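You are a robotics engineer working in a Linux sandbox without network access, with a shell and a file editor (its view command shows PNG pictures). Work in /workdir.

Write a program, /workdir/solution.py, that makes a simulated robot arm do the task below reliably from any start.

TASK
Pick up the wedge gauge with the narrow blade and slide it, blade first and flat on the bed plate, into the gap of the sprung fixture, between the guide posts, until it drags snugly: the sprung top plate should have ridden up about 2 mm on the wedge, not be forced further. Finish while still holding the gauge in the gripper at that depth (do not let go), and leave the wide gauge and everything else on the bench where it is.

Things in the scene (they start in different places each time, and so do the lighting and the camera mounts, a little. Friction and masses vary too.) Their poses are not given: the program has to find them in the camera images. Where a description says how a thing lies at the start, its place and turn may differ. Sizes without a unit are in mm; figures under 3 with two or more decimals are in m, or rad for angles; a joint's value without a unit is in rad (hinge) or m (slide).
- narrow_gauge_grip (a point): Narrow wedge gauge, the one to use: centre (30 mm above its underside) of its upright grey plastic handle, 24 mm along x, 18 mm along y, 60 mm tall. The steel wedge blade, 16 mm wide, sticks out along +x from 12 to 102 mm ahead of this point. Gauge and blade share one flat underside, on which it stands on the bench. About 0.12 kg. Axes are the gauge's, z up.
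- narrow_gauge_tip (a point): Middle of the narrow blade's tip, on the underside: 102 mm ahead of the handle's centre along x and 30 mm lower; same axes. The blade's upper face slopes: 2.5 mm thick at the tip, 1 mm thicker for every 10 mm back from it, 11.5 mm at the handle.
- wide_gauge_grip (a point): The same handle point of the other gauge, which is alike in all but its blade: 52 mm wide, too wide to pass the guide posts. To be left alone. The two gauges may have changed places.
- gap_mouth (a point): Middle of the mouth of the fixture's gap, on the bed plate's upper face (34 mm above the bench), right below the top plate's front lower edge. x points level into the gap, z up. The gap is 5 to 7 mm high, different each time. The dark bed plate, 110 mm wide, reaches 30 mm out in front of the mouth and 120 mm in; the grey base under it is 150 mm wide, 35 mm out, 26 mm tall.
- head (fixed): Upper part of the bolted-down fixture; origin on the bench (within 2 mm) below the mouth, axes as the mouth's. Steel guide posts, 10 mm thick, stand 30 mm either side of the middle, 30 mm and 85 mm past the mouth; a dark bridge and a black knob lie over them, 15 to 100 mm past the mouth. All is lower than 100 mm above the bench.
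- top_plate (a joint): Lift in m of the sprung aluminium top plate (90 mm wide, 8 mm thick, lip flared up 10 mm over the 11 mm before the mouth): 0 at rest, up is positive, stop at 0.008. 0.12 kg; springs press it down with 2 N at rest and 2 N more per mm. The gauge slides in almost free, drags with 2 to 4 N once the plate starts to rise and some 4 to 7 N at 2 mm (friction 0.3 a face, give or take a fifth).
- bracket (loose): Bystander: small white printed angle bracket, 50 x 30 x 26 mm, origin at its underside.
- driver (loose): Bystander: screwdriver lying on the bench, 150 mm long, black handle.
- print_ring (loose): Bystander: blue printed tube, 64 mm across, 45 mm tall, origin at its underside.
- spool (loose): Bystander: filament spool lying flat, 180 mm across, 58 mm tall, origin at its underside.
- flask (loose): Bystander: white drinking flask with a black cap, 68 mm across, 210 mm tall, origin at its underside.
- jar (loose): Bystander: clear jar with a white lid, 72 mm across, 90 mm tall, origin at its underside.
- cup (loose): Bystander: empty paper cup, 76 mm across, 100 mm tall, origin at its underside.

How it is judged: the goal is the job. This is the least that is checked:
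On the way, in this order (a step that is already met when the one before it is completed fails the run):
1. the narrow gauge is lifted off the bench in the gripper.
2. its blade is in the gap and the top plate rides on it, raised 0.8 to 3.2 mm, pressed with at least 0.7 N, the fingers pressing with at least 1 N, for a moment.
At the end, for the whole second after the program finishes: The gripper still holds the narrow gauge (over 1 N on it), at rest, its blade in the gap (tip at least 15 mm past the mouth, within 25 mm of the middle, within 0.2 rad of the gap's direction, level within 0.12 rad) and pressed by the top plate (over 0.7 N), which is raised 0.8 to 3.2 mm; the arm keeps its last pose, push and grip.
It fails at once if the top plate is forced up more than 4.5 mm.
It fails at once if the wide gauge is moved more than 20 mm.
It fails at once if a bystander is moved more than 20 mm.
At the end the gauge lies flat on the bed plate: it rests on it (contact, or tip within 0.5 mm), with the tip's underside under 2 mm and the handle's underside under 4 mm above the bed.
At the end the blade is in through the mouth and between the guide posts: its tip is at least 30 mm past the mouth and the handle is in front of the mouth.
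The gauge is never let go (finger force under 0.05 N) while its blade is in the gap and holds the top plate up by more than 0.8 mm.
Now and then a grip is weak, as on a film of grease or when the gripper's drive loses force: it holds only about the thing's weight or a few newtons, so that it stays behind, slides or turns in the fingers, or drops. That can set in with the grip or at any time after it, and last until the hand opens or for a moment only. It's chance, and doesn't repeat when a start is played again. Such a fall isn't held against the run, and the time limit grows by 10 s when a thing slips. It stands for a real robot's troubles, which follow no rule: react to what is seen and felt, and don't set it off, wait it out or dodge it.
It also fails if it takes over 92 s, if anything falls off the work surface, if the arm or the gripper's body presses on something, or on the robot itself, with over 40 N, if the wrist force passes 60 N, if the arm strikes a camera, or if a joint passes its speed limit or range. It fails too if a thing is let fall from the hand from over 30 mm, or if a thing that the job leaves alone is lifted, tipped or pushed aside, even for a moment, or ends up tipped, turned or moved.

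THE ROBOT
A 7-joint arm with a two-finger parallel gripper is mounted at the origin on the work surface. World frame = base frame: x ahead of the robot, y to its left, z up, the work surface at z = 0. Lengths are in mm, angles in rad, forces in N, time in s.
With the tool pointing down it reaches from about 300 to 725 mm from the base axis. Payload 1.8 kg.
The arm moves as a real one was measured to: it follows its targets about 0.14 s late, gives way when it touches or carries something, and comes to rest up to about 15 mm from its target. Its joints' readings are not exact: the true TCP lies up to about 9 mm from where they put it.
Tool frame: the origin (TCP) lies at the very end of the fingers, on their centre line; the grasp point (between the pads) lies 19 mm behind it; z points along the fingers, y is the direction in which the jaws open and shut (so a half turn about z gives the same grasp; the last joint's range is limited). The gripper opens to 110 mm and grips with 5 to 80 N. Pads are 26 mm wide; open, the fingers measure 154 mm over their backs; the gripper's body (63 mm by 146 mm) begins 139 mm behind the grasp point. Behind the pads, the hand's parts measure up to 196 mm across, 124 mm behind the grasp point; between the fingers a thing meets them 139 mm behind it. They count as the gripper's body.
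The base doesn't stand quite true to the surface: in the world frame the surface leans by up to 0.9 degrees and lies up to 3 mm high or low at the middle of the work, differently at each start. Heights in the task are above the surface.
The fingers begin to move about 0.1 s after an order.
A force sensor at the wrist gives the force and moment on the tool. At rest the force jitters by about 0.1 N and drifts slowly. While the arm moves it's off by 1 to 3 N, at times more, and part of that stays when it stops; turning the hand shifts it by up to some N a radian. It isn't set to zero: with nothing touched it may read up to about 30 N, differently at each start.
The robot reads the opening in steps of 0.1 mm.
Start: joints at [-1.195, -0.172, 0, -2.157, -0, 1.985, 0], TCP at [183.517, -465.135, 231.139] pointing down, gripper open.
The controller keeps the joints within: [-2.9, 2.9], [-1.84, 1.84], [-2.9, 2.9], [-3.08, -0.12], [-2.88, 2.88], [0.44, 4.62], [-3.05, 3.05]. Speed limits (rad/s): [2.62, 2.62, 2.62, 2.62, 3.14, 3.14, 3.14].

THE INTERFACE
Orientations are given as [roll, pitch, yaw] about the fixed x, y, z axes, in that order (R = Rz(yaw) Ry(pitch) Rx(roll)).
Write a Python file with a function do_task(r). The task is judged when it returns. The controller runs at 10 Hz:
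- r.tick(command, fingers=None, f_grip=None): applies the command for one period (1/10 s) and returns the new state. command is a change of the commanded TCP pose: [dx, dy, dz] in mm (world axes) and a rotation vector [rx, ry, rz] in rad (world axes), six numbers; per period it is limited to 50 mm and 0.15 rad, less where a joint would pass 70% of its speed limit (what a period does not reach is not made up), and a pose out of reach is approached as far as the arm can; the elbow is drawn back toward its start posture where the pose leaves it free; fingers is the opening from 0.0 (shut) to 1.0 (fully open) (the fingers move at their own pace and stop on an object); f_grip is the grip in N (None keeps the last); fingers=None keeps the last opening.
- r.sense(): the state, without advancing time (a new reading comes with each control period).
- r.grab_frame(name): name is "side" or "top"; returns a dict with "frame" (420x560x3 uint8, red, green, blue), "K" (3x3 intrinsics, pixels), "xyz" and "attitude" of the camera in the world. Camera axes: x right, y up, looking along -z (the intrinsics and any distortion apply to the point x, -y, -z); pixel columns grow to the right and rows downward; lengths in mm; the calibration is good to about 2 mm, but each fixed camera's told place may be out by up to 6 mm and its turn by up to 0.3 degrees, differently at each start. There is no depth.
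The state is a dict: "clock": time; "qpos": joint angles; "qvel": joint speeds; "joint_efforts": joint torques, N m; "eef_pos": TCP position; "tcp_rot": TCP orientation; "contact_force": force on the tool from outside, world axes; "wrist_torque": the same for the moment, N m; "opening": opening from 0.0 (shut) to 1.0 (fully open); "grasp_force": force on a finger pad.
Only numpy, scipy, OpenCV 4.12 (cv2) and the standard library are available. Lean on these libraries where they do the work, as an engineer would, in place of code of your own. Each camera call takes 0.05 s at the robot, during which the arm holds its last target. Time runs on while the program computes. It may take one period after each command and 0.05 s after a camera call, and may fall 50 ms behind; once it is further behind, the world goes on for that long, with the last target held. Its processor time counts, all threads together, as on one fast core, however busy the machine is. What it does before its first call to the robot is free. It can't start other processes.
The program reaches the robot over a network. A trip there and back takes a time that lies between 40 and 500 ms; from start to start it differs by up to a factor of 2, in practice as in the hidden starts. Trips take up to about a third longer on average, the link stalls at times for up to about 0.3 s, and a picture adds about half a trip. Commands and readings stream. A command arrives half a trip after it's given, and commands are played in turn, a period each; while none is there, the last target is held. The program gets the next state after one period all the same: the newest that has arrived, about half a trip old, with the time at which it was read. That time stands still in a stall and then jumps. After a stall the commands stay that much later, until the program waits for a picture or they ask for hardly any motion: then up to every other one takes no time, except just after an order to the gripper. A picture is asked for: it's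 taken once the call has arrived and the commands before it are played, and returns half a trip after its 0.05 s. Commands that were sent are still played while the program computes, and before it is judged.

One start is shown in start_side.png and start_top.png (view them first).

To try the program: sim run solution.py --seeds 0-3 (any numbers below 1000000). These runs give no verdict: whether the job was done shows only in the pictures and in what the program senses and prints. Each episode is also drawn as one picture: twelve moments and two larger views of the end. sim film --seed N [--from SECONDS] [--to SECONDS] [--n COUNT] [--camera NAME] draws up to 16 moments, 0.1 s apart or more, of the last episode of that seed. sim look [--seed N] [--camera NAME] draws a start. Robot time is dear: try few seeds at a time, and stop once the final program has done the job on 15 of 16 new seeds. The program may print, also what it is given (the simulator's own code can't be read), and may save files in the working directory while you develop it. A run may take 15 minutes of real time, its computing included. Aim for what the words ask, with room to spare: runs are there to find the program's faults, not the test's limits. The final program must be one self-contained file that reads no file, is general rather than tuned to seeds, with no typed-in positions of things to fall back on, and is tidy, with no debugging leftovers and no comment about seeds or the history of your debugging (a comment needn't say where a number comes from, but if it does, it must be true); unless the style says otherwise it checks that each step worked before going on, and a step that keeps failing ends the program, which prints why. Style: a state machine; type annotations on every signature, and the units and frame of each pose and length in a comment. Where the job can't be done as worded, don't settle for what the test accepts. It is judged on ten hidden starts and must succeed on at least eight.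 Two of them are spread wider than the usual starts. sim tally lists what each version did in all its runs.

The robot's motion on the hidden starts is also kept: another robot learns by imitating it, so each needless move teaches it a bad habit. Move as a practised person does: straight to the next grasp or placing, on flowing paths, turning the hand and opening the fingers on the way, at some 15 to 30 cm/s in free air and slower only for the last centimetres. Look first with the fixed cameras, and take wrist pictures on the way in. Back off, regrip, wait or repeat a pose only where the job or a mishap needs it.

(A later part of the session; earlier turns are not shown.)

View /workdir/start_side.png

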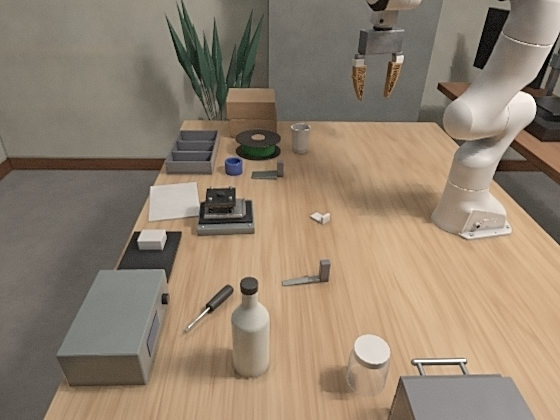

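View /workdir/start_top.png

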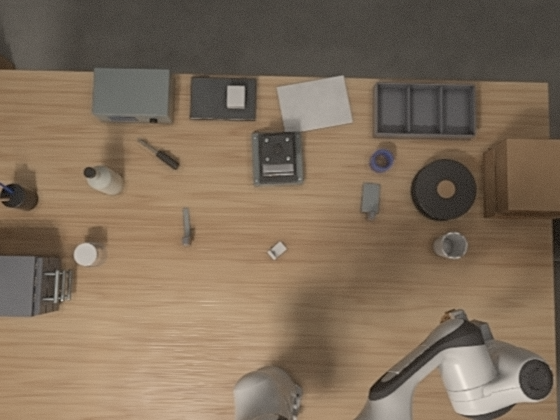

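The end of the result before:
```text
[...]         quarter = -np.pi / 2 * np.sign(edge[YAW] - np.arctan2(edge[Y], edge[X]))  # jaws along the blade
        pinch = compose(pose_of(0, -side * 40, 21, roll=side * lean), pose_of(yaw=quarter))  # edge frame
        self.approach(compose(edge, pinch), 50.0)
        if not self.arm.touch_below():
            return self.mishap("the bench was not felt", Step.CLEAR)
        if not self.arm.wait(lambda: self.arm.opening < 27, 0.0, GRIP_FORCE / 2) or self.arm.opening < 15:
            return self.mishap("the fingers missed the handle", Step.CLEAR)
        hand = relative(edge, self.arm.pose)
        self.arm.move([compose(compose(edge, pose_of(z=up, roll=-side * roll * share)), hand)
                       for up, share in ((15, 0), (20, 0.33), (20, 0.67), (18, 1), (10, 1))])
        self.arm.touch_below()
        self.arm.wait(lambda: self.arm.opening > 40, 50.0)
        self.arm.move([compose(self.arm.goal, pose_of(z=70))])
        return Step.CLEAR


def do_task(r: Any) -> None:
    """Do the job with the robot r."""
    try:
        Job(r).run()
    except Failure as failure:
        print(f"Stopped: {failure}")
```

```bash
cd /workdir && wc -l solution.py && cat -n solution.py | sed -n 1,520p
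```

```bash
cd /workdir && cat -n solution.py | sed -n 520,1200p
```

```text
959 solution.py
     1	"""Pick up the narrow wedge gauge and slide it into the sprung fixture until it drags snugly.
     2	
     3	Units: mm, rad, N, s. Frames:
     4	  world    the robot's base: x ahead, y left, z up.
     5	  hand     origin at the TCP, the tool frame turned half round its x, so z is up and the jaws shut along y.
     6	  gauge    origin on the underside below the handle's centre, x along the blade, z up.
     7	  fixture  origin on the bench below the mouth, x into the gap, z up.
     8	A pose is [x, y, z, roll, pitch, yaw], R = Rz(yaw) Ry(pitch) Rx(roll), in the world unless a comment
     9	says otherwise. Depth is how far the blade's tip is past the mouth. Positive pitch is tip down.
    10	"""
    11	from __future__ import annotations
    12	
    13	from collections import Counter
    14	from collections.abc import Callable, Sequence
    15	from enum import Enum, auto
    16	from functools import partial
    17	from typing import Any
    18	
    19	import cv2
    20	import numpy as np
    21	from scipy.interpolate import BSpline
    22	from scipy.ndimage import map_coordinates
    23	from scipy.spatial.transform import Rotation
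    24	
    25	cv2.setNumThreads(1)
    26	
    27	Array = np.ndarray
    28	Solid = list[Array]  # the faces of a convex body: corners in mm, anticlockwise seen from outside
    29	
    30	X, Y, Z, ROLL, PITCH, YAW = range(6)
    31	
    32	BLADE_ROOT, BLADE_TIP = 12.0, 102.0  # mm along the gauge's x
    33	HANDLE_HALF_WIDTH = 9.0              # mm along the gauge's y
    34	BLADE_MIDDLE = (50.0, 0.0, 0.0)      # mm, gauge frame
    35	BLADE_SLOPE = 0.1                    # mm thicker per mm
    36	BED_HEIGHT = 34.0                    # mm above the bench
    37	FRICTION = 0.3                       # of one face of the blade
    38	PLATE_LOAD, PLATE_RATE = 3.2, 2.0    # N of springs and weight at rest; N more per mm of lift
    39	DRAG_PER_LOAD = 2 * FRICTION + BLADE_SLOPE
    40	LATEST_ONSET = 45.0                  # mm: the depth at which the blade fills the widest gap
    41	BED_EDGE = -30.0                     # mm along the fixture's x
    42	SNUG_LIFT = 2.0                      # mm
    43	
    44	PERIOD = 0.1          # s
    45	FULL_OPENING = 110.0  # mm
    46	GRIP_FORCE = 70.0     # N
    47	OPEN = 60.0           # mm between the pads on the way to the handle
    48	GRIP_HEIGHT = 22.0    # mm of the TCP above the gauge's underside
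    49	LIGHT_GRIP = 6.0      # N: holds the gauge, yet lets the bench turn it level
    50	PAD_CENTRE = 19.0     # mm above the TCP
    51	HOVER_DEPTH = -45.0   # mm: clear of the fixture's base
    52	WRIST_LEVER = 0.285   # N m at the wrist per N of drag on the blade, as measured
    53	BED_PRESS = 1.5       # N with which the blade is kept on the bed
    54	
    55	MAP_STEP = 3.0  # mm per cell of the map of the bench; the cells' world x and y (mm) follow
    56	MAP_X, MAP_Y = np.meshgrid(np.arange(210.0, 900.0, MAP_STEP), np.arange(-630.0, 630.0, MAP_STEP), indexing="ij")
    57	IN_REACH = (np.hypot(MAP_X, MAP_Y) < 770) & (MAP_X > 250) & (np.abs(MAP_Y) < 540)
    58	BLADE_TILT_BIAS = 0.035  # rad: the blade's flank mirrors the wood, so mostly its sloping top shows from the side
    59	SHADE_BLUR, COLOUR_BLUR = 0.9, 2.0  # pixels: the cameras smear colour more than brightness
    60	
    61	
    62	class Failure(Exception):
    63	    """The job cannot go on."""
    64	
    65	
    66	# ---------------------------------------------------------------- poses and shapes
    67	
    68	def pose_of(x: float = 0.0, y: float = 0.0, z: float = 0.0, roll: float = 0.0, pitch: float = 0.0,
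    69	            yaw: float = 0.0) -> Array:
    70	    """A pose from its entries (mm, rad)."""
    71	    return np.array([x, y, z, roll, pitch, yaw], float)
    72	
    73	
    74	def turn(pose: Array) -> Rotation:
    75	    """The orientation of a pose."""
    76	    return Rotation.from_euler("xyz", pose[3:])
    77	
    78	
    79	def place(pose: Array, points: Any) -> Array:
    80	    """Points (mm) from a pose's own frame to its parent frame."""
    81	    return turn(pose).apply(points) + pose[:3]
    82	
    83	
    84	def local(pose: Array, points: Any) -> Array:
    85	    """Points (mm) from a pose's parent frame to its own frame."""
    86	    return turn(pose).inv().apply(np.asarray(points) - pose[:3])
    87	
    88	
    89	def compose(frame: Array, pose: Array) -> Array:
    90	    """A pose given in a frame, expressed in that frame's parent."""
    91	    return np.r_[place(frame, pose[:3]), (turn(frame) * turn(pose)).as_euler("xyz")]
    92	
    93	
    94	def relative(frame: Array, pose: Array) -> Array:
    95	    """A pose given in a frame's parent, expressed in that frame."""
    96	    return np.r_[local(frame, pose[:3]), (turn(frame).inv() * turn(pose)).as_euler("xyz")]
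    97	
    98	
    99	def tip_of(gauge: Array) -> Array:
   100	    """The underside of the blade's tip (mm), in the frame in which the gauge's pose is given."""
   101	    return place(gauge, [BLADE_TIP, 0.0, 0.0])
   102	
   103	
   104	def prism(outline: Sequence[tuple[float, float]], half_width: float, y: float = 0.0) -> Solid:
   105	    """An anticlockwise (x, z) outline drawn out to both sides of y; mm, object frame."""
   106	    right = np.array([(x, y - half_width, z) for x, z in outline], float)
   107	    left = right + [0.0, 2 * half_width, 0.0]
   108	    rim = [np.array([right[i], right[i - 1], left[i - 1], left[i]]) for i in range(len(outline))]
   109	    return [right, left[::-1], *rim]
   110	
   111	
   112	def box(x0: float, x1: float, half_width: float, z0: float, z1: float, y: float = 0.0) -> Solid:
   113	    """An upright box; mm, object frame."""
   114	    return prism([(x0, z0), (x1, z0), (x1, z1), (x0, z1)], half_width, y)
   115	
   116	
   117	# Gauge frame, mm: blade and handle.
   118	GAUGE = [prism([(BLADE_ROOT, 0), (BLADE_TIP, 0), (BLADE_TIP, 2.5), (BLADE_ROOT, 11.5)], 8), box(-12, 12, 9, 0, 60)]
   119	# Fixture frame, mm, bottom up: base, bed, top plate, lip, sprung posts, bridge, post heads.
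   120	POSTS = [(x, y) for x in (30, 85) for y in (-30, 30)]
   121	FIXTURE = [box(-35, 120, 75, 0, 26), box(-30, 120, 55, 26, BED_HEIGHT), box(0, 104, 45, 40, 48),
   122	           prism([(-11, 50), (0, 40), (0, 48), (-7, 50)], 45), *(box(x - 7, x + 7, 7, 48, 75, y) for x, y in POSTS),
   123	           box(15, 100, 45, 75, 84), *(box(x - 4, x + 4, 4, 84, 93, y) for x, y in POSTS)]
   124	# Corners (mm) round what hides a held gauge: the fingers (hand frame), the plate and bridge (fixture frame).
   125	FINGERS = np.vstack([*box(-18, 18, 14, 0, 20)[:2], *box(-22, 22, 40, 35, 120)[:2]])
   126	HEAD = np.vstack(box(-14, 104, 45, BED_HEIGHT + 4, 90)[:2])
   127	
   128	
   129	def gauge_corners(pose: Array) -> list[Array]:
   130	    """The corners (mm) of the blade and of the handle of a gauge at a pose."""
   131	    return [place(pose, np.vstack(solid)) for solid in GAUGE]
   132	
   133	
   134	def settled(gauge: Array) -> Array:
   135	    """How a loose, upright gauge rests at a place (fixture frame): on the bench, or across the bed's edge."""
   136	    gauge = gauge * pose_of(1, 1, yaw=1)
   137	    depth, across, _ = tip_of(gauge)
   138	    if depth < BED_EDGE or abs(across) > 55:
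   139	        return gauge
   140	    # The handle sinks until it meets the bench, or the blade meets the plate (in a middling gap) or its lip.
   141	    overhang = BED_EDGE - gauge[X]
   142	    room = max(3.5 - depth * (BLADE_SLOPE if depth > 0 else 10 / 11), 0)  # mm
   143	    slope = min(BED_HEIGHT / max(overhang + BLADE_ROOT, 1), room / (min(depth, 0) - BED_EDGE + 1e-3))
   144	    return gauge + pose_of(z=BED_HEIGHT - overhang * slope, pitch=-np.arctan(slope))
   145	
   146	
   147	# ---------------------------------------------------------------- vision
   148	
   149	class View:
   150	    """One picture and the camera that took it."""
   151	
   152	    def __init__(self, shot: dict[str, Any]) -> None:
   153	        self.rgb = shot["frame"].astype(np.float32)
   154	        self.shade = cv2.GaussianBlur(cv2.cvtColor(self.rgb, cv2.COLOR_RGB2GRAY), (0, 0), 0.6)
   155	        self.warmth = self.rgb[..., 0] - self.rgb[..., 2]  # high on wood, near nothing on grey things
   156	        self.intrinsics = np.asarray(shot["K"], float)     # pixels
   157	        self.centre = np.asarray(shot["xyz"], float)       # mm, world
   158	        self.axes = Rotation.from_euler("xyz", shot["attitude"]).as_matrix() * [1, -1, -1]
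   159	
   160	    def project(self, points: Array) -> Array:
   161	        """World points (mm) to pixels (column, row)."""
   162	        rays = (points - self.centre) @ self.axes @ self.intrinsics.T
   163	        return rays[..., :2] / rays[..., 2:]
   164	
   165	    def sample(self, image: Array, points: Array) -> Array:
   166	        """An image of this view, read at a grid of world points (mm)."""
   167	        pixels = self.project(points).astype(np.float32)
   168	        return cv2.remap(image, pixels, None, cv2.INTER_LINEAR, borderMode=cv2.BORDER_REPLICATE)
   169	
   170	    def plan(self, image: Array, height: float) -> Array:
   171	        """An image of this view as a map of the level plane at a world height (mm)."""
   172	        return self.sample(image, np.dstack([MAP_X, MAP_Y, np.full_like(MAP_X, height)]))
   173	
   174	    def erase(self, gauge: Array) -> None:
   175	        """Paint over the gauge at a pose with its surroundings."""
   176	        mask = cv2.dilate(self.silhouette(gauge_corners(gauge)), np.ones((7, 7), np.uint8))
   177	        self.shade, self.warmth = (cv2.inpaint(np.clip(image, 0, 255).astype(np.uint8), mask, 3, cv2.INPAINT_TELEA)
   178	                                   .astype(np.float32) for image in (self.shade, self.warmth))
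   179	
   180	    def silhouette(self, bodies: Sequence[Array]) -> Array:
   181	        """Mask of the pixels that convex bodies cover, each given by its corners (mm, world)."""
   182	        mask = np.zeros(self.shade.shape, np.uint8)
   183	        for corners in bodies:
   184	            cv2.fillConvexPoly(mask, cv2.convexHull(np.round(self.project(corners)).astype(np.int32)), 1)
   185	        return mask
   186	
   187	
   188	class Sketch:
   189	    """Compares a drawing of a shape with a picture; each face takes the shade that suits it best."""
   190	
   191	    FINE = 4                          # subpixels to a pixel's side
   192	    MARGIN = 7                        # pixels of background round the shape
   193	    SHADE_NOISE, WARMTH_NOISE = 8, 3  # grey levels
   194	
   195	    def __init__(self, view: View, shape: list[Solid], pose: Array, before: View | None = None,
   196	                 hidden: Array | None = None) -> None:
   197	        """before: the same view without the thing; hidden: mask of the pixels to leave out."""
   198	        self.view = view
   199	        self.faces = self.visible_faces(shape, local(pose, view.centre))
   200	        self.corners = np.vstack(self.faces)
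   201	        self.splits = np.cumsum([len(face) for face in self.faces])[:-1]
   202	        pixels = view.project(place(pose, self.corners))
   203	        size = view.shade.shape[::-1]
   204	        self.low = np.clip(pixels.min(axis=0) - self.MARGIN, 0, size).astype(int)
   205	        self.size = np.clip(pixels.max(axis=0) + self.MARGIN + 1, 0, size).astype(int) - self.low
   206	        if self.size.min() < self.MARGIN:
   207	            raise Failure("what is sought lies outside the picture")
   208	        window = np.s_[self.low[1]:self.low[1] + self.size[1], self.low[0]:self.low[0] + self.size[0]]
   209	        body = (self.coverage(pose)[..., 0] < 0.5).astype(np.uint8)
   210	        self.used = cv2.dilate(body, np.ones((2 * self.MARGIN - 3,) * 2, np.uint8)) > 0
   211	        if hidden is not None:
   212	            self.used &= hidden[window] == 0
   213	        rows, columns = np.nonzero(self.used)
   214	        ramps = np.column_stack([np.ones(len(rows)), rows / self.size[1], columns / self.size[0]])
   215	        self.seen = view.shade[window][self.used] / self.SHADE_NOISE, view.warmth[window][self.used] / self.WARMTH_NOISE
   216	        self.grounds = [ramps, ramps] if before is None else [
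   217	            ramps * image[window][self.used][:, None] for image in (before.shade, before.warmth)]
   218	        self.weights = np.ones((2, len(rows)))
   219	
   220	    @staticmethod
   221	    def visible_faces(shape: list[Solid], eye: Array) -> list[Array]:
   222	        """Faces turned to the eye (mm, object frame), in the order in which to paint them."""
   223	        solids = shape[::-1] if shape is GAUGE and eye[X] > BLADE_ROOT else shape
   224	        return [f for solid in solids for f in solid if np.cross(f[1] - f[0], f[2] - f[1]) @ (eye - f[0]) > 0]
   225	
   226	    def coverage(self, pose: Array) -> Array:
   227	        """Share of each pixel that shows the background (layer 0) and each face."""
   228	        width, height = self.size
   229	        fine = (self.view.project(place(pose, self.corners)) - self.low + 0.5) * self.FINE - 0.5
   230	        labels = np.zeros((height * self.FINE, width * self.FINE), np.uint8)
   231	        for label, outline in enumerate(np.split(np.round(fine * 16).astype(np.int32), self.splits), 1):
   232	            cv2.fillConvexPoly(labels, outline, label, cv2.LINE_8, 4)
   233	        layers = [cv2.resize(cv2.compare(labels, label, cv2.CMP_EQ), (width, height), interpolation=cv2.INTER_AREA)
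   234	                  for label in range(len(self.faces) + 1)]
   235	        return cv2.merge(layers).astype(np.float32) / 255
   236	
   237	    def bases(self, pose: Array) -> list[Array]:
   238	        """For shade and for warmth: a column for each unknown level, a row for each pixel in use."""
   239	        layers = self.coverage(pose)
   240	        faces = cv2.GaussianBlur(layers, (0, 0), SHADE_BLUR)[self.used]
   241	        clear = cv2.GaussianBlur(layers[..., 0], (0, 0), COLOUR_BLUR)[self.used][:, None]
   242	        return [np.hstack([faces[:, :1] * self.grounds[0], faces[:, 1:]]),
   243	                np.hstack([clear * self.grounds[1], 1 - clear])]
   244	
   245	    def compare(self, pose: Array, free: list[int]) -> tuple[Array, Array, float]:
   246	        """Weighted slopes over the free entries of the pose, weighted residuals, and the misfit per pixel."""
   247	        steps = np.diag(pose_of(1.0, 1.0, 1.0, 0.015, 0.015, 0.015))[free]  # mm, rad
   248	        pairs = [(self.bases(pose + step), self.bases(pose - step), 2 * step.sum()) for step in steps]
   249	        slopes, residuals, misfit = [], [], 0.0
   250	        for i, (basis, seen, weight) in enumerate(zip(self.bases(pose), self.seen, self.weights)):
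   251	            for _ in range(3):
   252	                weighted = basis.T * weight
   253	                normal = weighted @ basis + 1e-3 * np.eye(basis.shape[1])
< truncated lines 255-266 >
...: list[Solid], pose: Array, free: list[int], before: View | None = None,
   266	           hidden: Array | None = None, rounds: int = 9) -> tuple[Array, float]:
   267	    """Fit the free entries of a pose to a picture; returns the pose and the misfit per pixel."""
   268	    pose = pose.copy()
   269	    limit = pose_of(3.0, 3.0, 3.0, 0.05, 0.05, 0.05)[free]  # mm and rad per round
   270	    for count in range(rounds):
   271	        if count % 3 == 0:
   272	            sketch = Sketch(view, shape, pose, before, hidden)
   273	        slope, residual, misfit = sketch.compare(pose, free)
   274	        step = 1.5 * np.linalg.solve(slope.T @ slope + np.diag(limit ** -2), slope.T @ residual)
   275	        size = np.abs(step / limit).max()
   276	        pose[free] += step / max(size, 1.0)
   277	        if size < 0.05:
   278	            break
   279	    return pose, misfit
   280	
   281	
   282	def greyness(rgb: Array) -> Array:
   283	    """0 on the bench's wood, lit or shaded, rising to 1 on anything colourless."""
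   284	    smooth = cv2.GaussianBlur(rgb, (0, 0), 0.7)
   285	    warmth = (smooth[..., 0] - smooth[..., 2]) / (smooth.sum(axis=2) + 15)
   286	    return np.clip((1 - warmth / np.median(warmth) - 0.15) / 0.55, 0, 1)
   287	
   288	
   289	def patch(x: Array, y: Array, x0: float, x1: float, half_width: float) -> Array:
   290	    """A soft-edged rectangle on the map cells at x, y (mm, object frame)."""
   291	    inset = np.minimum(np.minimum(x - x0, x1 - x), half_width - np.abs(y))
   292	    return np.clip(inset / MAP_STEP + 0.5, 0, 1)
   293	
   294	
   295	def contrast(inside: Array, outside: Array) -> Array:
   296	    """A kernel that gives the mean over one region less the mean over another."""
   297	    return inside / inside.sum() - outside / outside.sum()
   298	
   299	
   300	def correlate(plan: Array, pattern: Callable[[Array, Array], Array], reach: float, yaws: Array) -> Array:
   301	    """Scores per yaw and map cell for a pattern(x, y) that reaches so far (mm) from its origin."""
   302	    cells = np.arange(-round(reach / MAP_STEP), round(reach / MAP_STEP) + 1) * MAP_STEP
   303	    dx, dy = np.meshgrid(cells, cells, indexing="ij")
   304	    kernels = (pattern(c * dx + s * dy, c * dy - s * dx) for c, s in zip(np.cos(yaws), np.sin(yaws)))
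   305	    return np.array([cv2.filter2D(plan, -1, kernel.astype(np.float32)) for kernel in kernels])
   306	
   307	
   308	def best_pose(scores: Array, yaws: Array) -> tuple[Array, float]:
   309	    """The pose on the bench, within the arm's reach, that scores best; and its score."""
   310	    yaw, row, column = np.unravel_index((scores * IN_REACH).argmax(), scores.shape)
   311	    return pose_of(MAP_X[row, column], MAP_Y[row, column], yaw=yaws[yaw]), float(scores[yaw, row, column])
   312	
   313	
   314	def find_fixture(top: View) -> Array | None:
   315	    """The fixture's pose: a grey slab with a dark bed and a bright plate edge on it."""
   316	    def slab(x: Array, y: Array) -> Array:
   317	        base = patch(x, y, -35, 120, 75)
   318	        return contrast(base, patch(x, y, -55, 140, 95) - base)
   319	
   320	    def markings(x: Array, y: Array) -> Array:
   321	        bright = patch(x, y, -8, 20, 42) + patch(x, y, -30, 120, 73) - patch(x, y, -30, 120, 60)
   322	        return contrast(bright, patch(x, y, 35, 115, 48) + patch(x, y, -28, -14, 50))
   323	
   324	    rgb = top.plan(top.rgb, 30.0)
   325	    yaws = np.arange(-1.0, 1.01, 0.125)
   326	    marked = correlate(np.log(rgb.mean(axis=2) + 10), markings, 142, yaws)
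   327	    pose, score = best_pose(correlate(greyness(rgb), slab, 170, yaws) + np.clip(marked, -0.4, 0.4), yaws)
   328	    return refine(top, FIXTURE, pose, [X, Y, YAW])[0] if score > 0.6 else None
   329	
   330	
   331	def find_gauge(top: View, fixture: Array) -> Array | None:
   332	    """The narrow gauge's pose: a grey strip of its length, not black, with wood on both sides of the blade."""
   333	    def strip(x: Array, y: Array) -> Array:
   334	        body = patch(x, y, -12, BLADE_TIP, 7)
   335	        flanks = patch(x, y, 20, BLADE_TIP + 20, 26) - patch(x, y, 20, BLADE_TIP + 5, 14)
   336	        return contrast(body, flanks * (y > 0)) + contrast(body, flanks * (y < 0)) - body / body.sum()
   337	
   338	    rgb = top.plan(top.rgb, 8.0)
   339	    shade = rgb.mean(axis=2)
   340	    bench = cv2.medianBlur(shade.astype(np.uint8), 51) + 1.0
   341	    black = np.clip((0.5 - shade / bench) / 0.1, 0, 1).astype(np.float32)
   342	    x, y, _ = local(fixture, np.column_stack([MAP_X.ravel(), MAP_Y.ravel(), np.zeros(MAP_X.size)])).T
   343	    footprint = patch(x, y, -35, 125, 75).reshape(MAP_X.shape).astype(np.float32)
   344	    yaws = np.arange(-1.4, 1.41, 0.1)
   345	    grey = np.maximum(greyness(rgb) * (1 - black), footprint)
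   346	    scores = correlate(grey, strip, 127, yaws)
   347	    spine = np.outer(np.arange(0.0, 93.0, 3.0), [1, 0, 0])  # mm, gauge frame
   348	    options = []
   349	    for _ in range(4):  # a short thing can score well too, but it is not grey from end to end
   350	        pose, score = best_pose(scores, yaws)
   351	        scores[:, np.hypot(MAP_X - pose[X], MAP_Y - pose[Y]) < 60] = 0
   352	        cells = (place(pose, spine)[:, :2] - [MAP_X[0, 0], MAP_Y[0, 0]]) / MAP_STEP
   353	        options.append((score + np.percentile(map_coordinates(grey, cells.T, order=1), 20), pose))
   354	    score, pose = max(options, key=lambda option: option[0])
   355	    return refine(top, GAUGE, pose, [X, Y, YAW])[0] if score > 0.6 else None
   356	
   357	
   358	def novelty(view: View, before: View) -> Array:
   359	    """How much each pixel has lost of the wood's colour or changed in shade, beyond what soft shadows do."""
   360	    ratio = (view.shade + 10) / (before.shade + 10)
   361	    dimming = np.minimum(cv2.GaussianBlur(ratio, (0, 0), COLOUR_BLUR), 1)
   362	    greyed = (before.warmth * dimming - view.warmth) / np.median(before.warmth[::4, ::4])
   363	    shaded = np.clip(128 + 100 * np.log(ratio), 0, 255).astype(np.uint8)
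   364	    sharp = cv2.absdiff(shaded, cv2.medianBlur(shaded, 31)).astype(np.float32) / 100
   365	    return np.clip(greyed, 0, 0.6) + np.clip(sharp, 0, 0.4)
   366	
   367	
   368	def find_fallen_gauge(top: View, before: View, fixture: Array) -> Array | None:
   369	    """The pose of the one new thing on the bench: the gauge, upright, leaning on the bed or on either side."""
   370	    def outline(side: int, x: Array, y: Array) -> Array:
   371	        if side == 0:
   372	            body = patch(x, y, -12, BLADE_TIP, 9)
   373	        else:
   374	            body = np.maximum(patch(x, y + 30 * side, -12, 12, 30), patch(x, y + 4 * side, 12, BLADE_TIP - 10, 4))
   375	        kernel = contrast(body, patch(x, y, -35, BLADE_TIP + 10, 70) - body)
   376	        return kernel / np.linalg.norm(kernel)
   377	
   378	    evidence = top.plan(novelty(top, before), 12.0)
   379	    yaws = np.arange(-1.5, 1.51, 0.125)
   380	    options = {side: best_pose(correlate(evidence, partial(outline, side), 133, yaws), yaws) for side in (-1, 0, 1)}
   381	    side = max(options, key=lambda key: options[key][1])
   382	    pose, score = options[side]
   383	    print('fallen', {k: (v[0].round(2), round(v[1], 2)) for k, v in options.items()})
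   384	    if score < 5.5:
   385	        return None
   386	    pose += pose_of(z=HANDLE_HALF_WIDTH * abs(side), roll=side * np.pi / 2)
   387	    for _ in range(3):
   388	        pose = refine(top, GAUGE, pose, [X, Y, YAW], before)[0]
   389	        if side == 0:
   390	            pose = compose(fixture, settled(relative(fixture, pose)))
   391	    return pose
   392	
   393	
   394	def sight_gauge(side: View, before: View, guesses: Sequence[Array], hidden: Array) -> tuple[Array, float]:
   395	    """Find the gauge near one of several guessed poses; returns its pose and how clearly it shows (0 to 1)."""
   396	    evidence = novelty(side, before) * (1 - hidden)
   397	    reach = 9  # pixels
   398	    options = []
   399	    for pose in guesses:
   400	        mask = side.silhouette(gauge_corners(pose))
   401	        left, upper, width, height = cv2.boundingRect(mask)
   402	        if width == 0:
   403	            raise Failure("the gauge lies outside the side picture")
   404	        template = mask[upper:upper + height, left:left + width].astype(np.float32)
   405	        area = cv2.getRectSubPix(evidence, (width + 2 * reach, height + 2 * reach),
   406	                                 (left + (width - 1) / 2, upper + (height - 1) / 2))
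   407	        _, score, _, shift = cv2.minMaxLoc(cv2.matchTemplate(area, template, cv2.TM_CCORR))
   408	        scale = (pose[:3] - side.centre) @ side.axes[:, 2] / side.intrinsics[0, 0]  # mm per pixel
   409	        options.append((score, pose + pose_of(*side.axes[:, :2] @ (np.array(shift) - reach) * scale)))
   410	    pose = refine(side, GAUGE, max(options, key=lambda option: option[0])[1], [X, Z, PITCH], before, hidden, 12)[0]
   411	    shown = side.silhouette(gauge_corners(pose)) > hidden
   412	    return pose, float(evidence[shown].sum() / max(shown.sum(), 40))
   413	
   414	
   415	# ---------------------------------------------------------------- the arm
   416	
   417	class Arm:
   418	    """The hand's commanded and measured pose, and smooth moves."""
   419	
   420	    FLIP = Rotation.from_euler("x", np.pi)  # between the tool frame and the hand frame
   421	    SPEED, ACCELERATION = 280.0, 550.0      # mm/s, mm/s^2
   422	
   423	    def __init__(self, robot: Any) -> None:
   424	        self.robot = robot
   425	        self.state = robot.sense()
   426	        self.goals = [self.pose]  # every commanded hand pose, a period apart
   427	        self.lag = 6.0            # periods from a command to the reading that shows it done
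   428	
   429	    @property
   430	    def pose(self) -> Array:
   431	        """The hand's measured pose."""
   432	        tool = Rotation.from_euler("xyz", self.state["tcp_rot"])
   433	        return np.r_[self.state["eef_pos"], (tool * self.FLIP).as_euler("xyz")]
   434	
   435	    @property
   436	    def goal(self) -> Array:
   437	        """The hand's commanded pose."""
   438	        return self.goals[-1].copy()
   439	
   440	    @property
   441	    def pending(self) -> Array:
   442	        """The change of pose that has been commanded but does not show in the readings yet."""
   443	        return self.goals[-1] - self.goals[max(len(self.goals) - 1 - round(self.lag), 0)]
   444	
   445	    @property
   446	    def wrench(self) -> Array:
   447	        """Force (N) and moment (N m) on the tool as two rows; world axes, not zeroed."""
   448	        return np.array([self.state["contact_force"], self.state["wrist_torque"]])
   449	
   450	    @property
   451	    def opening(self) -> float:
   452	        """Gap between the pads, mm."""
   453	        return float(self.state["opening"]) * FULL_OPENING
   454	
   455	    @property
   456	    def holding(self) -> bool:
   457	        """Whether the pads are as far apart as the handle is thick."""
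   458	        return 12.0 < self.opening < 21.0
   459	
   460	    @property
   461	    def firm(self) -> bool:
   462	        """Whether the handle is held with about the force ordered."""
   463	        return self.holding and self.state["grasp_force"] > 0.6 * GRIP_FORCE
   464	
   465	    def send(self, goal: Array, opening: float | None = None, grip: float | None = None) -> None:
   466	        """Command a hand pose for one period; opening in mm, grip in N."""
   467	        last = self.goals[-1]
   468	        command = np.r_[goal[:3] - last[:3], (turn(goal) * turn(last).inv()).as_rotvec()]
   469	        self.state = self.robot.tick(command, None if opening is None else opening / FULL_OPENING, grip)
   470	        self.goals.append(goal.copy())
   471	        recent = np.array(self.goals[:-16:-1])[:, :3]
   472	        behind = int(np.linalg.norm(recent - self.state["eef_pos"], axis=1).argmin())
   473	        if behind + 1 < len(recent) and np.linalg.norm(recent[behind] - recent[behind + 1]) > 12:
   474	            self.lag += 0.2 * (behind - self.lag)
   475	
   476	    def picture(self, camera: str) -> View:
   477	        """Take a picture once the commands so far are played."""
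   478	        view = View(self.robot.grab_frame(camera))
   479	        self.state = self.robot.sense()
   480	        self.goals += [self.goal] * round(self.lag)
   481	        return view
   482	
   483	    def move(self, guides: Sequence[Array], opening: float | None = None, grip: float | None = None) -> None:
   484	        """Follow a route to its end; opening in mm, grip in N."""
   485	        for goal in self.route(guides):
   486	            self.send(goal, opening, grip)
   487	
   488	    def wait(self, done: Callable[[], bool], opening: float, grip: float | None = None) -> bool:
   489	        """Hold still while the fingers carry out an order (mm, N); whether they did in time."""
   490	        for _ in range(round(self.lag) + 10):
   491	            self.send(self.goal, opening, grip)
   492	            if done():
   493	                return True
   494	        return False
   495	
   496	    def touch_below(self) -> bool:
   497	        """Sink slowly until something bears the hand up, then ease off; whether it did within 40 mm."""
   498	        forces = []
   499	        for _ in range(40):
   500	            self.send(self.goal - pose_of(z=1.0))
   501	            forces.append(self.wrench[0, Z])
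   502	            if len(forces) > self.lag + 2 and min(forces[-2:]) > np.median(forces) + 2.0:
   503	                self.move([self.goal + pose_of(z=self.lag + 2)])
   504	                return True
   505	        return False
   506	
   507	    def route(self, guides: Sequence[Array], last_stretch: float = 15.0) -> Array:
   508	        """Hand poses, a period apart, on a spline that guide poses shape; slow over the last stretch (mm)."""
   509	        points = np.array([self.goal, *guides])
   510	        degree = min(3, len(points) - 1)
   511	        knots = np.r_[[0.0] * degree, np.linspace(0, 1, len(points) - degree + 1), [1.0] * degree]
   512	        curve = BSpline(knots, points, degree)(np.linspace(0, 1, 400))
   513	        steps = np.linalg.norm(np.diff(curve, axis=0) * pose_of(1, 1, 1, 250, 250, 250), axis=1) + 1e-6  # mm
   514	        done = np.cumsum(steps) - steps / 2
   515	        left = steps.sum() - done
   516	        braking = np.maximum(left - last_stretch, 0) + np.minimum(left, last_stretch) * 0.25
   517	        speed = np.minimum(np.sqrt(2 * self.ACCELERATION * np.minimum(done, braking)), self.SPEED)
   518	        times = np.r_[0, np.cumsum(steps / speed)]
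   519	        ticks = np.linspace(0, times[-1], int(times[-1] / PERIOD) + 2)[1:]
   520	        return np.column_stack([np.interp(ticks, times, column) for column in curve.T])
```

```text
   520	        return np.column_stack([np.interp(ticks, times, column) for column in curve.T])
   521	
   522	
   523	# ---------------------------------------------------------------- the job
   524	
   525	def smoothed(readings: Array) -> Array:
   526	    """Means over five readings running."""
   527	    return np.convolve(readings, np.ones(5) / 5, "valid")
   528	
   529	
   530	class Trace:
   531	    """What was felt on the way into the gap, and what it tells of the top plate."""
   532	
   533	    FIRST_DEPTH = 10.0  # mm: the plate cannot be met before this
   534	
   535	    def __init__(self) -> None:
   536	        # Depths in mm; the resistance in N as the wrist's force (drags) and its moment (strains) show it.
   537	        self.depths, self.drags, self.strains = np.zeros((3, 0))
   538	        self.onset: float | None = None  # mm: depth at which the plate began to rise
   539	
   540	    def add(self, depth: float, drag: float, strain: float) -> None:
   541	        """Take in a reading, and fit the step and ramp of the plate's load to the readings so far."""
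   542	        if depth < self.FIRST_DEPTH:
   543	            return
   544	        self.depths = np.append(self.depths, depth)
   545	        self.drags = np.append(self.drags, drag)
   546	        self.strains = np.append(self.strains, strain)
   547	        resistance = (self.drags + self.strains) / 2
   548	        resisting = smoothed(resistance) > 1.1
   549	        if len(resistance) < 5 or not resisting.any():
   550	            return
   551	        first = self.depths[resisting.argmax() + 2]
   552	        early = self.depths < first + 10
   553	        onsets = first + np.arange(-4.0, 6.1, 0.5)
   554	        past = self.depths[early] - onsets[:, None]
   555	        loads = PLATE_LOAD * np.clip(past / 3 + 1, 0, 1) + PLATE_RATE * BLADE_SLOPE * np.maximum(past, 0)
   556	        gains = loads @ resistance[early] / ((loads ** 2).sum(axis=1) + 1e-6)
   557	        gains = np.clip(gains, 0.8 * DRAG_PER_LOAD, 1.3 * DRAG_PER_LOAD)
   558	        self.onset = float(onsets[np.abs(resistance[early] - gains[:, None] * loads).sum(axis=1).argmin()])
   559	
   560	    @property
   561	    def peak(self) -> float:
   562	        """The greatest resistance so far, N."""
   563	        return float(self.strains.max(initial=0.0))
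   564	
   565	    @property
   566	    def lift(self) -> float:
   567	        """The plate's rise (mm): by the hand's travel while the resistance grew, unless it grew too little."""
   568	        if self.onset is None:
   569	            return 0.0
   570	        end = np.argmax(self.strains > self.peak - 0.05)
   571	        slack = self.strains < np.maximum.accumulate(self.strains) - 0.5
   572	        travel = self.depths[end] - self.onset - np.diff(self.depths)[:end] @ slack[1:end + 1]
   573	        first_drags = self.drags[self.depths > self.onset][:4]
   574	        if travel < 0 or len(first_drags) < 4:
   575	            return 0.0
   576	        growth = smoothed(self.drags).max() - first_drags.mean()
   577	        return float(min(travel * BLADE_SLOPE, 0.3 + growth / (0.8 * DRAG_PER_LOAD * PLATE_RATE)))
   578	
   579	    @property
   580	    def slipped(self) -> bool:
   581	        """Whether the hand has gone on without the gauge: the resistance fell, stalled or never came."""
   582	        if self.onset is None:
   583	            return self.depths.max(initial=0.0) > LATEST_ONSET + 12
   584	        stretch = 6.0  # mm
   585	        growth = DRAG_PER_LOAD * PLATE_RATE * BLADE_SLOPE * stretch  # N, when all is well
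   586	        recent = self.strains[self.depths > self.depths[-1] - stretch]
   587	        stalled = self.depths[-1] > self.onset + stretch and np.ptp(recent) < growth / 4
   588	        return stalled or self.strains[-2:].max() < self.peak - 0.6
   589	
   590	
   591	class Step(Enum):
   592	    SURVEY = auto()    # find the gauge and the fixture
   593	    REACH = auto()     # bring the open fingers round the handle
   594	    GRIP = auto()
   595	    CARRY = auto()     # to just in front of the bed
   596	    INSPECT = auto()   # see how the gauge sits in the hand, and where its tip is
   597	    LAND = auto()      # glide down until the blade touches the bed
   598	    SLIDE = auto()     # push in by feel
   599	    VERIFY = auto()    # come to rest and judge how far the plate has risen
   600	    DONE = auto()
   601	    # Only after a mishap:
   602	    BACK_OFF = auto()  # draw back until the plate is down
   603	    SET_DOWN = auto()  # stand the gauge on the bench again
   604	    REGRIP = auto()    # let go and see where the handle is
   605	    CLEAR = auto()     # get out of the top camera's way and look for the gauge
   606	    STAND_UP = auto()  # right a gauge that has toppled
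   607	
   608	
   609	class Job:
   610	    """The state machine: each step's method does it, checks it and returns the next step."""
   611	
   612	    TRIES = 5          # of any one step
   613	    TIME_LIMIT = 86.0  # s, after which no step is begun
   614	
   615	    def __init__(self, robot: Any) -> None:
   616	        self.arm = Arm(robot)
   617	        self.home = self.arm.pose
   618	        self.empty: dict[str, View] = {}  # each camera's first picture, with the gauge painted out
   619	        self.fixture = pose_of()          # as the arm's readings have it
   620	        self.fixture_side = pose_of()     # as the side camera has it
   621	        self.fixture_top = pose_of()      # as the top camera has it
   622	        self.gauge = pose_of()            # where the gauge waits to be gripped
   623	        self.stand = pose_of()            # where it stood on the bench
   624	        self.held = pose_of()             # the gripped gauge, hand frame
   625	        self.turned = 0.0                 # rad of pitch by which it was seen to have turned in the pads
   626	        self.doubts = 0                   # signs since the last grip that it gave way
   627	        self.sightline = np.zeros(3)      # mm, fixture frame: along it the side camera cannot place the blade
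   628	        self.tare = np.zeros((2, 3))      # N and N m, world: the wrench with the gauge in free air
   629	        self.trace = Trace()              # what was felt on the way into the gap
   630	
   631	    def run(self) -> None:
   632	        step, tries = Step.SURVEY, Counter[Step]()
   633	        while step is not Step.DONE:
   634	            tries[step] += 1
   635	            if tries[step] > self.TRIES:
   636	                raise Failure(f"{step.name} was tried {self.TRIES} times and the job is still not done")
   637	            if self.arm.state["clock"] > self.TIME_LIMIT:
   638	                raise Failure(f"no time is left for {step.name}")
   639	            step = getattr(self, step.name.lower())()
   640	
   641	    def mishap(self, what: str, remedy: Step) -> Step:
   642	        """Report what went wrong and pass on the step that mends it."""
   643	        print(f"{self.arm.state['clock']:.1f} s: {what}; next {remedy.name}")
   644	        return remedy
   645	
   646	    # ------------------------------------------------------------ what is known of the held gauge
   647	
   648	    @property
   649	    def inserted(self) -> Array:
   650	        """The held gauge's pose in the fixture frame, by the arm's readings."""
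   651	        return relative(self.fixture, compose(self.arm.pose, self.held))
   652	
   653	    @property
   654	    def depth(self) -> float:
   655	        """The held gauge's depth (mm), by the arm's readings."""
   656	        return float(tip_of(self.inserted)[X])
   657	
   658	    @property
   659	    def pending(self) -> Array:
   660	        """The hand's motion that is still to show in the readings (mm, rad; fixture axes)."""
   661	        pending = self.arm.pending
   662	        return np.r_[turn(self.fixture).inv().apply(pending[:3]), pending[3:]]
   663	
   664	    @property
   665	    def felt(self) -> Array:
   666	        """Force of the fixture on the gauge (N, fixture axes)."""
   667	        return turn(self.fixture).inv().apply(self.arm.wrench - self.tare)[0]
   668	
   669	    @property
   670	    def strain(self) -> float:
   671	        """Resistance to the gauge (N) as the wrist's moment shows it: much steadier than the force reading."""
   672	        return float(turn(self.fixture).inv().apply(self.arm.wrench - self.tare)[1, Y] / WRIST_LEVER)
   673	
   674	    def feel(self) -> None:
   675	        """Add the present reading to the trace."""
   676	        drag = -self.felt[X] - FRICTION * self.felt[Z]  # less the friction due to the hand's own press
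   677	        self.trace.add(self.depth, drag, self.strain)
   678	
   679	    def hand_for(self, gauge: Array) -> Array:
   680	        """The hand pose that gives the held gauge a pose."""
   681	        return compose(gauge, relative(self.held, pose_of()))
   682	
   683	    def sight(self, guesses: Sequence[Array]) -> Array | None:
   684	        """The gauge's pose in a new side picture, near a guess (all fixture frame); None if it does not show."""
   685	        side = self.arm.picture("side")
   686	        hand = compose(self.fixture_side, relative(self.fixture, self.arm.pose))
   687	        hidden = side.silhouette([place(hand, FINGERS), place(self.fixture_side, HEAD)])
   688	        pose, clarity = sight_gauge(side, self.empty["side"], [compose(self.fixture_side, g) for g in guesses], hidden)
   689	        seen = relative(self.fixture_side, pose)
   690	        self.sightline = place(seen, BLADE_MIDDLE) - local(self.fixture_side, side.centre)
   691	        return seen if clarity > 0.22 else None
   692	
   693	    def approach(self, grasp: Array, opening: float) -> None:
   694	        """Sweep over everything low on the bench and come down on a hand pose, opening (mm) on the way."""
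   695	        guides = [compose(grasp, pose_of(z=55)), grasp]
   696	        above = grasp + pose_of(z=125)
   697	        distance = np.linalg.norm((self.arm.goal - above)[:2])
   698	        if distance > 100:
   699	            near = np.r_[(above + (self.arm.goal - above) * min(90 / distance, 0.5))[:3], grasp[3:]]
   700	            guides = [near, above, *guides]
   701	        self.arm.move(guides, opening)
   702	
   703	    def steer(self, forward: float, up: float) -> None:
   704	        """One period along the gap and up (mm), easing the blade onto the middle line and level."""
   705	        error = self.inserted + self.pending - pose_of(pitch=0.004)
   706	        limit = pose_of(y=2.0, roll=0.01, pitch=0.01, yaw=0.02)
   707	        change = np.clip(-0.15 * error, -limit, limit)
   708	        change[:3] = turn(self.fixture).apply([forward, change[Y], up])
   709	        self.arm.send(self.arm.goal + change)
   710	
   711	    def glide(self, forward: float) -> None:
   712	        """One period along the gap (mm), keeping the blade lightly on the bed but the handle not below it."""
   713	        by_force = 0.25 * (self.felt[Z] - 0.8 * self.pending[Z] - BED_PRESS)
   714	        by_height = 0.4 * (BED_HEIGHT - 2.0 - self.inserted[Z] - self.pending[Z])
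   715	        self.steer(forward, float(np.clip(max(by_force, by_height), -0.7, 1.2)))
   716	
   717	    # ------------------------------------------------------------ the steps
   718	
   719	    def survey(self) -> Step:
   720	        top, side = self.arm.picture("top"), self.arm.picture("side")
   721	        fixture = find_fixture(top)
   722	        if fixture is None:
   723	            return self.mishap("the fixture is not seen", Step.SURVEY)
   724	        gauge = find_gauge(top, fixture)
   725	        if gauge is None:
   726	            return self.mishap("the narrow gauge is not seen", Step.SURVEY)
   727	        self.fixture_side = refine(side, FIXTURE, fixture, [X, Y, YAW], rounds=12)[0]
   728	        discord = pose_of(*(self.fixture_side - fixture)[:2])
   729	        top.erase(gauge)
   730	        side.erase(gauge + discord)
   731	        self.empty = {"top": top, "side": side}
   732	        # Each camera is a little out; the side one more so along its line of sight, the world's y.
   733	        shift = discord * pose_of(0.5, 0.3)
   734	        self.fixture_top, self.fixture = fixture, fixture + shift
   735	        self.gauge = self.stand = gauge + shift
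   736	        return Step.REACH
   737	
   738	    def reach(self) -> Step:
   739	        self.approach(compose(self.gauge, pose_of(z=GRIP_HEIGHT)), OPEN)
   740	        self.arm.send(self.arm.goal)
   741	        return Step.GRIP
   742	
   743	    def grip(self) -> Step:
   744	        self.arm.wait(lambda: self.arm.firm or self.arm.opening < 8, 0.0, GRIP_FORCE)
   745	        if not self.arm.holding:
   746	            return self.mishap("the fingers missed the handle", Step.CLEAR)
   747	        if not self.arm.firm:
   748	            self.arm.wait(lambda: self.arm.opening > 24, 34.0)
   749	            return self.mishap("the grip is weak", Step.GRIP)
   750	        self.held = relative(self.arm.pose, self.gauge)
   751	        self.held[[Y, ROLL, YAW]] = 0  # the pads centre and square the handle
   752	        self.doubts, self.trace = 0, Trace()
   753	        return Step.CARRY
   754	
   755	    def carry(self) -> Step:
   756	        start = self.inserted
   757	        tip = tip_of(start)
   758	        at_fixture = tip[X] > HOVER_DEPTH + 8 and abs(tip[Y]) < 60 and tip[Z] > 20
   759	        if at_fixture and tip[X] > 0:
   760	            self.arm.move([self.arm.goal - self.arm.pose + self.hand_for(
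   761	                compose(self.fixture, pose_of(start[X], start[Y], BED_HEIGHT, yaw=start[YAW])))])
   762	            return Step.SLIDE
   763	        hover = pose_of(HOVER_DEPTH - BLADE_TIP, 0, BED_HEIGHT + 16)
   764	        if at_fixture:
   765	            guides = [start + pose_of(-20, 0, 12), hover + pose_of(-10, 0, 5), hover]
   766	        else:
   767	            clear = pose_of(min(start[X], hover[X]) - 10, 0.55 * start[Y], 68, yaw=0.4 * start[YAW])
   768	            guides = [start + pose_of(z=35), start + pose_of(z=65), clear, hover + pose_of(-15, 0, 11), hover]
   769	        for goal in self.arm.route([self.hand_for(compose(self.fixture, guide)) for guide in guides]):
   770	            self.arm.send(goal)
   771	            if not self.arm.holding:
   772	                return self.mishap("the gauge is lost on the way", Step.CLEAR)
   773	            if not self.arm.firm:
   774	                self.doubts = max(self.doubts, 1)
   775	        self.arm.send(self.arm.goal)
   776	        return Step.INSPECT
   777	
   778	    def inspect(self) -> Step:
   779	        aim = relative(self.fixture, compose(self.arm.goal, self.held))
   780	        pads = pose_of(z=GRIP_HEIGHT + PAD_CENTRE)  # gauge frame
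   781	        seen = self.sight([compose(compose(aim, pads + pose_of(pitch=pitch)), -pads)
   782	                           for pitch in np.arange(-0.3, 1.31, 0.1)])
   783	        if not self.arm.holding:
   784	            return self.mishap("the gauge is lost", Step.CLEAR)
   785	        if seen is None:
   786	            return self.mishap("the gauge is not where the hand should have it", Step.SET_DOWN)
   787	        expected = self.inserted
   788	        self.turned = seen[PITCH] - expected[PITCH] - BLADE_TILT_BIAS
   789	        # Heights are well known from the arm, so what is amiss in the picture is put down to x and y.
   790	        error = place(seen, BLADE_MIDDLE) - place(expected, BLADE_MIDDLE)
   791	        error -= self.sightline * error[Z] / self.sightline[Z]
   792	        print('inspect', error.round(1), round(self.turned, 3), self.doubts)
   793	        if (abs(self.turned) > (0.04 if self.doubts else 0.1) or np.linalg.norm(error) > 28
   794	                or self.doubts > 1 or not self.arm.firm):
   795	            self.held[PITCH] += self.turned
   796	            return self.mishap(f"the grip has given way (gauge turned {self.turned:.2f} rad)", Step.SET_DOWN)
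   797	        self.fixture = compose(self.fixture, pose_of(*-error))
   798	        return Step.LAND
   799	
   800	    def land(self) -> Step:
   801	        wrenches = []
   802	        for _ in range(80):
   803	            wrenches.append(self.arm.wrench)
   804	            forces = turn(self.fixture).inv().apply((np.array(wrenches[-3:]) - self.tare)[:, 0])
   805	            tip = tip_of(self.inserted) - [0, 0, BED_HEIGHT]  # mm from the mouth, fixture axes
   806	            if not self.arm.holding:
   807	                return self.mishap("the gauge is lost over the bed", Step.CLEAR)
   808	            if not self.arm.firm:
   809	                return self.doubt("the grip gave way over the bed")
   810	            if len(wrenches) <= 5 or tip[X] < HOVER_DEPTH + 6:
   811	                self.tare = np.median(wrenches[-8:], axis=0)
   812	            elif forces[:, Z].min() > 0.6 and forces[-1, Z] > 1.0:
   813	                return self.touch_down(tip[Z] + 0.3 * self.felt[Z])  # the tip gives about 0.3 mm per N
   814	            elif forces[-2:, X].max() < -3.0:
   815	                return self.doubt("the blade ran into something")
   816	            if tip[Z] < -9:
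   817	                break
   818	            coming = tip + self.pending[:3]
   819	            forward = np.clip(0.25 * (-10 - coming[X]), 0, 3.5)
   820	            down = np.clip(0.25 * (coming[Z] - 5), 0.7 if coming[X] > BED_EDGE + 6 else -1.5, 2.0)
   821	            self.steer(float(forward), -float(down))
   822	        return self.doubt("the bed was not felt")
   823	
   824	    def doubt(self, what: str) -> Step:
   825	        """Go back for another look at the gauge in the hand."""
   826	        self.doubts += 1
   827	        return self.mishap(what, Step.CARRY)
   828	
   829	    def touch_down(self, height: float) -> Step:
   830	        """Take in that the tip met the bed at what was thought to be this height (mm) above it."""
   831	        print('land', round(height, 1))
   832	        if height > 8.0:
   833	            return self.doubt("the blade touched too early")
   834	        # An early touch together with a drooping look means that the gauge has turned in the pads.
   835	        droop = (2 * height / BLADE_TIP + self.turned) / 3
   836	        droop -= np.clip(droop, -0.03, 0.03)
   837	        self.held[PITCH] += droop
   838	        self.fixture = compose(self.fixture, pose_of(*self.sightline / self.sightline[Z] * (height - droop * BLADE_TIP)))
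   839	        return Step.SLIDE
   840	
   841	    def slide(self) -> Step:
   842	        for _ in range(120):
   843	            self.feel()
   844	            if not self.arm.holding:
   845	                return self.mishap("the gauge is lost at the gap", Step.REGRIP)
   846	            # A weakly held gauge is first taken far enough in for the gap to keep it when it is let go.
   847	            if self.trace.slipped or (not self.arm.firm and self.depth > Trace.FIRST_DEPTH):
   848	                return self.mishap("the grip gives way in the gap", Step.VERIFY)
   849	            if self.strain > 10.0:
   850	                return self.mishap("the blade is jammed", Step.BACK_OFF)
   851	            onset = LATEST_ONSET + 5 if self.trace.onset is None else self.trace.onset
   852	            left = onset + SNUG_LIFT / BLADE_SLOPE - self.depth - 0.75 * self.pending[X]
   853	            if left < 0.4:
   854	                return Step.VERIFY
   855	            speed = 2.4 if self.depth + self.pending[X] < 20 else 1.4  # mm per period
   856	            self.glide(min(speed, 0.4 + 0.3 * left))
   857	        return self.mishap("the blade does not advance", Step.VERIFY)
   858	
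   859	    def verify(self) -> Step:
   860	        for _ in range(round(self.arm.lag) + 2):  # until the readings show the hand at rest
   861	            self.arm.send(self.arm.goal)
   862	            self.feel()
   863	        if not self.arm.holding:
   864	            return self.mishap("the gauge is lost at the gap", Step.REGRIP)
   865	        report = f"plate lift {self.trace.lift:.1f} mm, drag {self.trace.peak:.1f} N, hand at depth {self.depth:.0f} mm"
   866	        if abs(self.trace.lift - SNUG_LIFT) < 0.6 and self.arm.firm:
   867	            print(f"Snug: {report}")
   868	            return Step.DONE
   869	        return self.mishap(f"not snug or not firmly held ({report})", Step.BACK_OFF)
   870	
   871	    def back_off(self) -> Step:
   872	        """The hand may open only with the plate down: if it was hardly touched, or once its drag is felt to end."""
   873	        if self.trace.peak < 2.5:
   874	            return Step.REGRIP
   875	        start, pulls = self.depth, []
   876	        travel = start - (self.trace.onset or 0.0) + 5  # mm
   877	        for _ in range(70):
   878	            wound_up = (turn(self.fixture).inv().apply((self.arm.goal - self.arm.pose)[:3])[X] < -16)
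   879	            self.glide(-1.0 if wound_up else -3.0)
   880	            pulls.append(-self.strain)
   881	            if max(pulls) > 1.6 and max(pulls[-3:]) < 0.9 or not self.arm.holding:
   882	                return Step.REGRIP
   883	            if start - self.depth > travel:
   884	                break
   885	        if self.trace.lift > 0.8:
   886	            raise Failure(f"the weak grip moves the gauge neither way; held at a lift of {self.trace.lift:.1f} mm")
   887	        return Step.REGRIP
   888	
   889	    def set_down(self) -> Step:
   890	        """Touch the bench with the tip, then swing the loosely held handle down about it."""
   891	        droop = float(np.clip(self.held[PITCH], 0.0, 1.2))
   892	        pads = np.array([-BLADE_TIP, 0, GRIP_HEIGHT + PAD_CENTRE])  # mm from the tip, gauge axes
   893	        arc = [compose(self.stand, pose_of(*(place(pose_of(BLADE_TIP, pitch=pitch), pads) - [0, 0, PAD_CENTRE])))
   894	               for pitch in np.linspace(droop, 0, 4)]
   895	        height = max(arc[0][Z] + 55, self.arm.goal[Z])
   896	        over = [np.r_[pose[:2], height, pose[3:]] for pose in (self.arm.goal - pose_of(20), arc[0])]
   897	        self.arm.move([*over, arc[0] + pose_of(z=30), arc[0] + pose_of(z=2)])
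   898	        self.arm.move([*arc[1:-1], arc[-1] - pose_of(z=4)], 0.0, LIGHT_GRIP)
   899	        self.arm.send(self.arm.goal)
   900	        self.held = pose_of(z=-GRIP_HEIGHT)
   901	        return Step.REGRIP
   902	
   903	    def regrip(self) -> Step:
   904	        self.arm.wait(lambda: self.arm.opening > 30, OPEN)
   905	        guess = self.inserted
   906	        on_bench = guess[Z] < BED_HEIGHT / 2
   907	        guess[[Z, ROLL, PITCH]] = 0.0 if on_bench else BED_HEIGHT, 0.0, 0.0
   908	        self.arm.move([self.arm.goal + pose_of(z=65)])
   909	        self.arm.send(self.arm.goal)
   910	        seen = self.sight([guess])
   911	        print('regrip', guess.round(2), None if seen is None else seen.round(2))
   912	        if seen is None or abs(seen[PITCH]) > 0.25:
   913	            return self.mishap("the gauge is not standing under the hand", Step.CLEAR)
   914	        # It cannot have moved sideways between the fingers, which fixes its place along the line of sight.
   915	        across = turn(guess).apply([0, 1, 0])
   916	        seen[:3] -= self.sightline * (across @ (seen - guess)[:3]) / (across @ self.sightline)
   917	        self.gauge = compose(self.fixture, settled(seen))
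   918	        return Step.REACH
   919	
   920	    def clear(self) -> Step:
   921	        here = self.arm.goal
   922	        raised = np.r_[here[:2], self.home[Z] - 50, here[3:]]
   923	        self.arm.move([(here + raised) / 2, raised, self.home], OPEN)
   924	        gauge = find_fallen_gauge(self.arm.picture("top"), self.empty["top"], self.fixture_top)
   925	        if gauge is None:
   926	            raise Failure("the gauge is not seen on the bench")
   927	        self.gauge = gauge + pose_of(*(self.fixture - self.fixture_top)[:3])
   928	        print('settled', relative(self.fixture, self.gauge).round(2))
   929	        if abs(gauge[ROLL]) > 1:
   930	            return self.mishap("the gauge lies on its side", Step.STAND_UP)
   931	        return Step.REACH
   932	
   933	    def stand_up(self) -> Step:
   934	        """Take the handle with the hand leaning over its top end, and roll the gauge up onto its underside."""
   935	        side = np.sign(self.gauge[ROLL])
   936	        lean, roll = 0.55, 1.35  # rad; from the rest of the quarter turn the gauge tips upright by itself
   937	        edge = compose(self.gauge, pose_of(y=-side * HANDLE_HALF_WIDTH, roll=-self.gauge[ROLL]))  # level, on the bench
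   938	        quarter = -np.pi / 2 * np.sign(edge[YAW] - np.arctan2(edge[Y], edge[X]))  # jaws along the blade
   939	        pinch = compose(pose_of(0, -side * 40, 21, roll=side * lean), pose_of(yaw=quarter))  # edge frame
   940	        self.approach(compose(edge, pinch), 50.0)
   941	        if not self.arm.touch_below():
   942	            return self.mishap("the bench was not felt", Step.CLEAR)
   943	        if not self.arm.wait(lambda: self.arm.opening < 27, 0.0, GRIP_FORCE / 2) or self.arm.opening < 15:
   944	            return self.mishap("the fingers missed the handle", Step.CLEAR)
   945	        hand = relative(edge, self.arm.pose)
   946	        self.arm.move([compose(compose(edge, pose_of(z=up, roll=-side * roll * share)), hand)
   947	                       for up, share in ((15, 0), (20, 0.33), (20, 0.67), (18, 1), (10, 1))])
   948	        self.arm.touch_below()
   949	        self.arm.wait(lambda: self.arm.opening > 40, 50.0)
   950	        self.arm.move([compose(self.arm.goal, pose_of(z=70))])
   951	        return Step.CLEAR
   952	
   953	
   954	def do_task(r: Any) -> None:
   955	    """Do the job with the robot r."""
   956	    try:
   957	        Job(r).run()
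   958	    except Failure as failure:
   959	        print(f"Stopped: {failure}")
```

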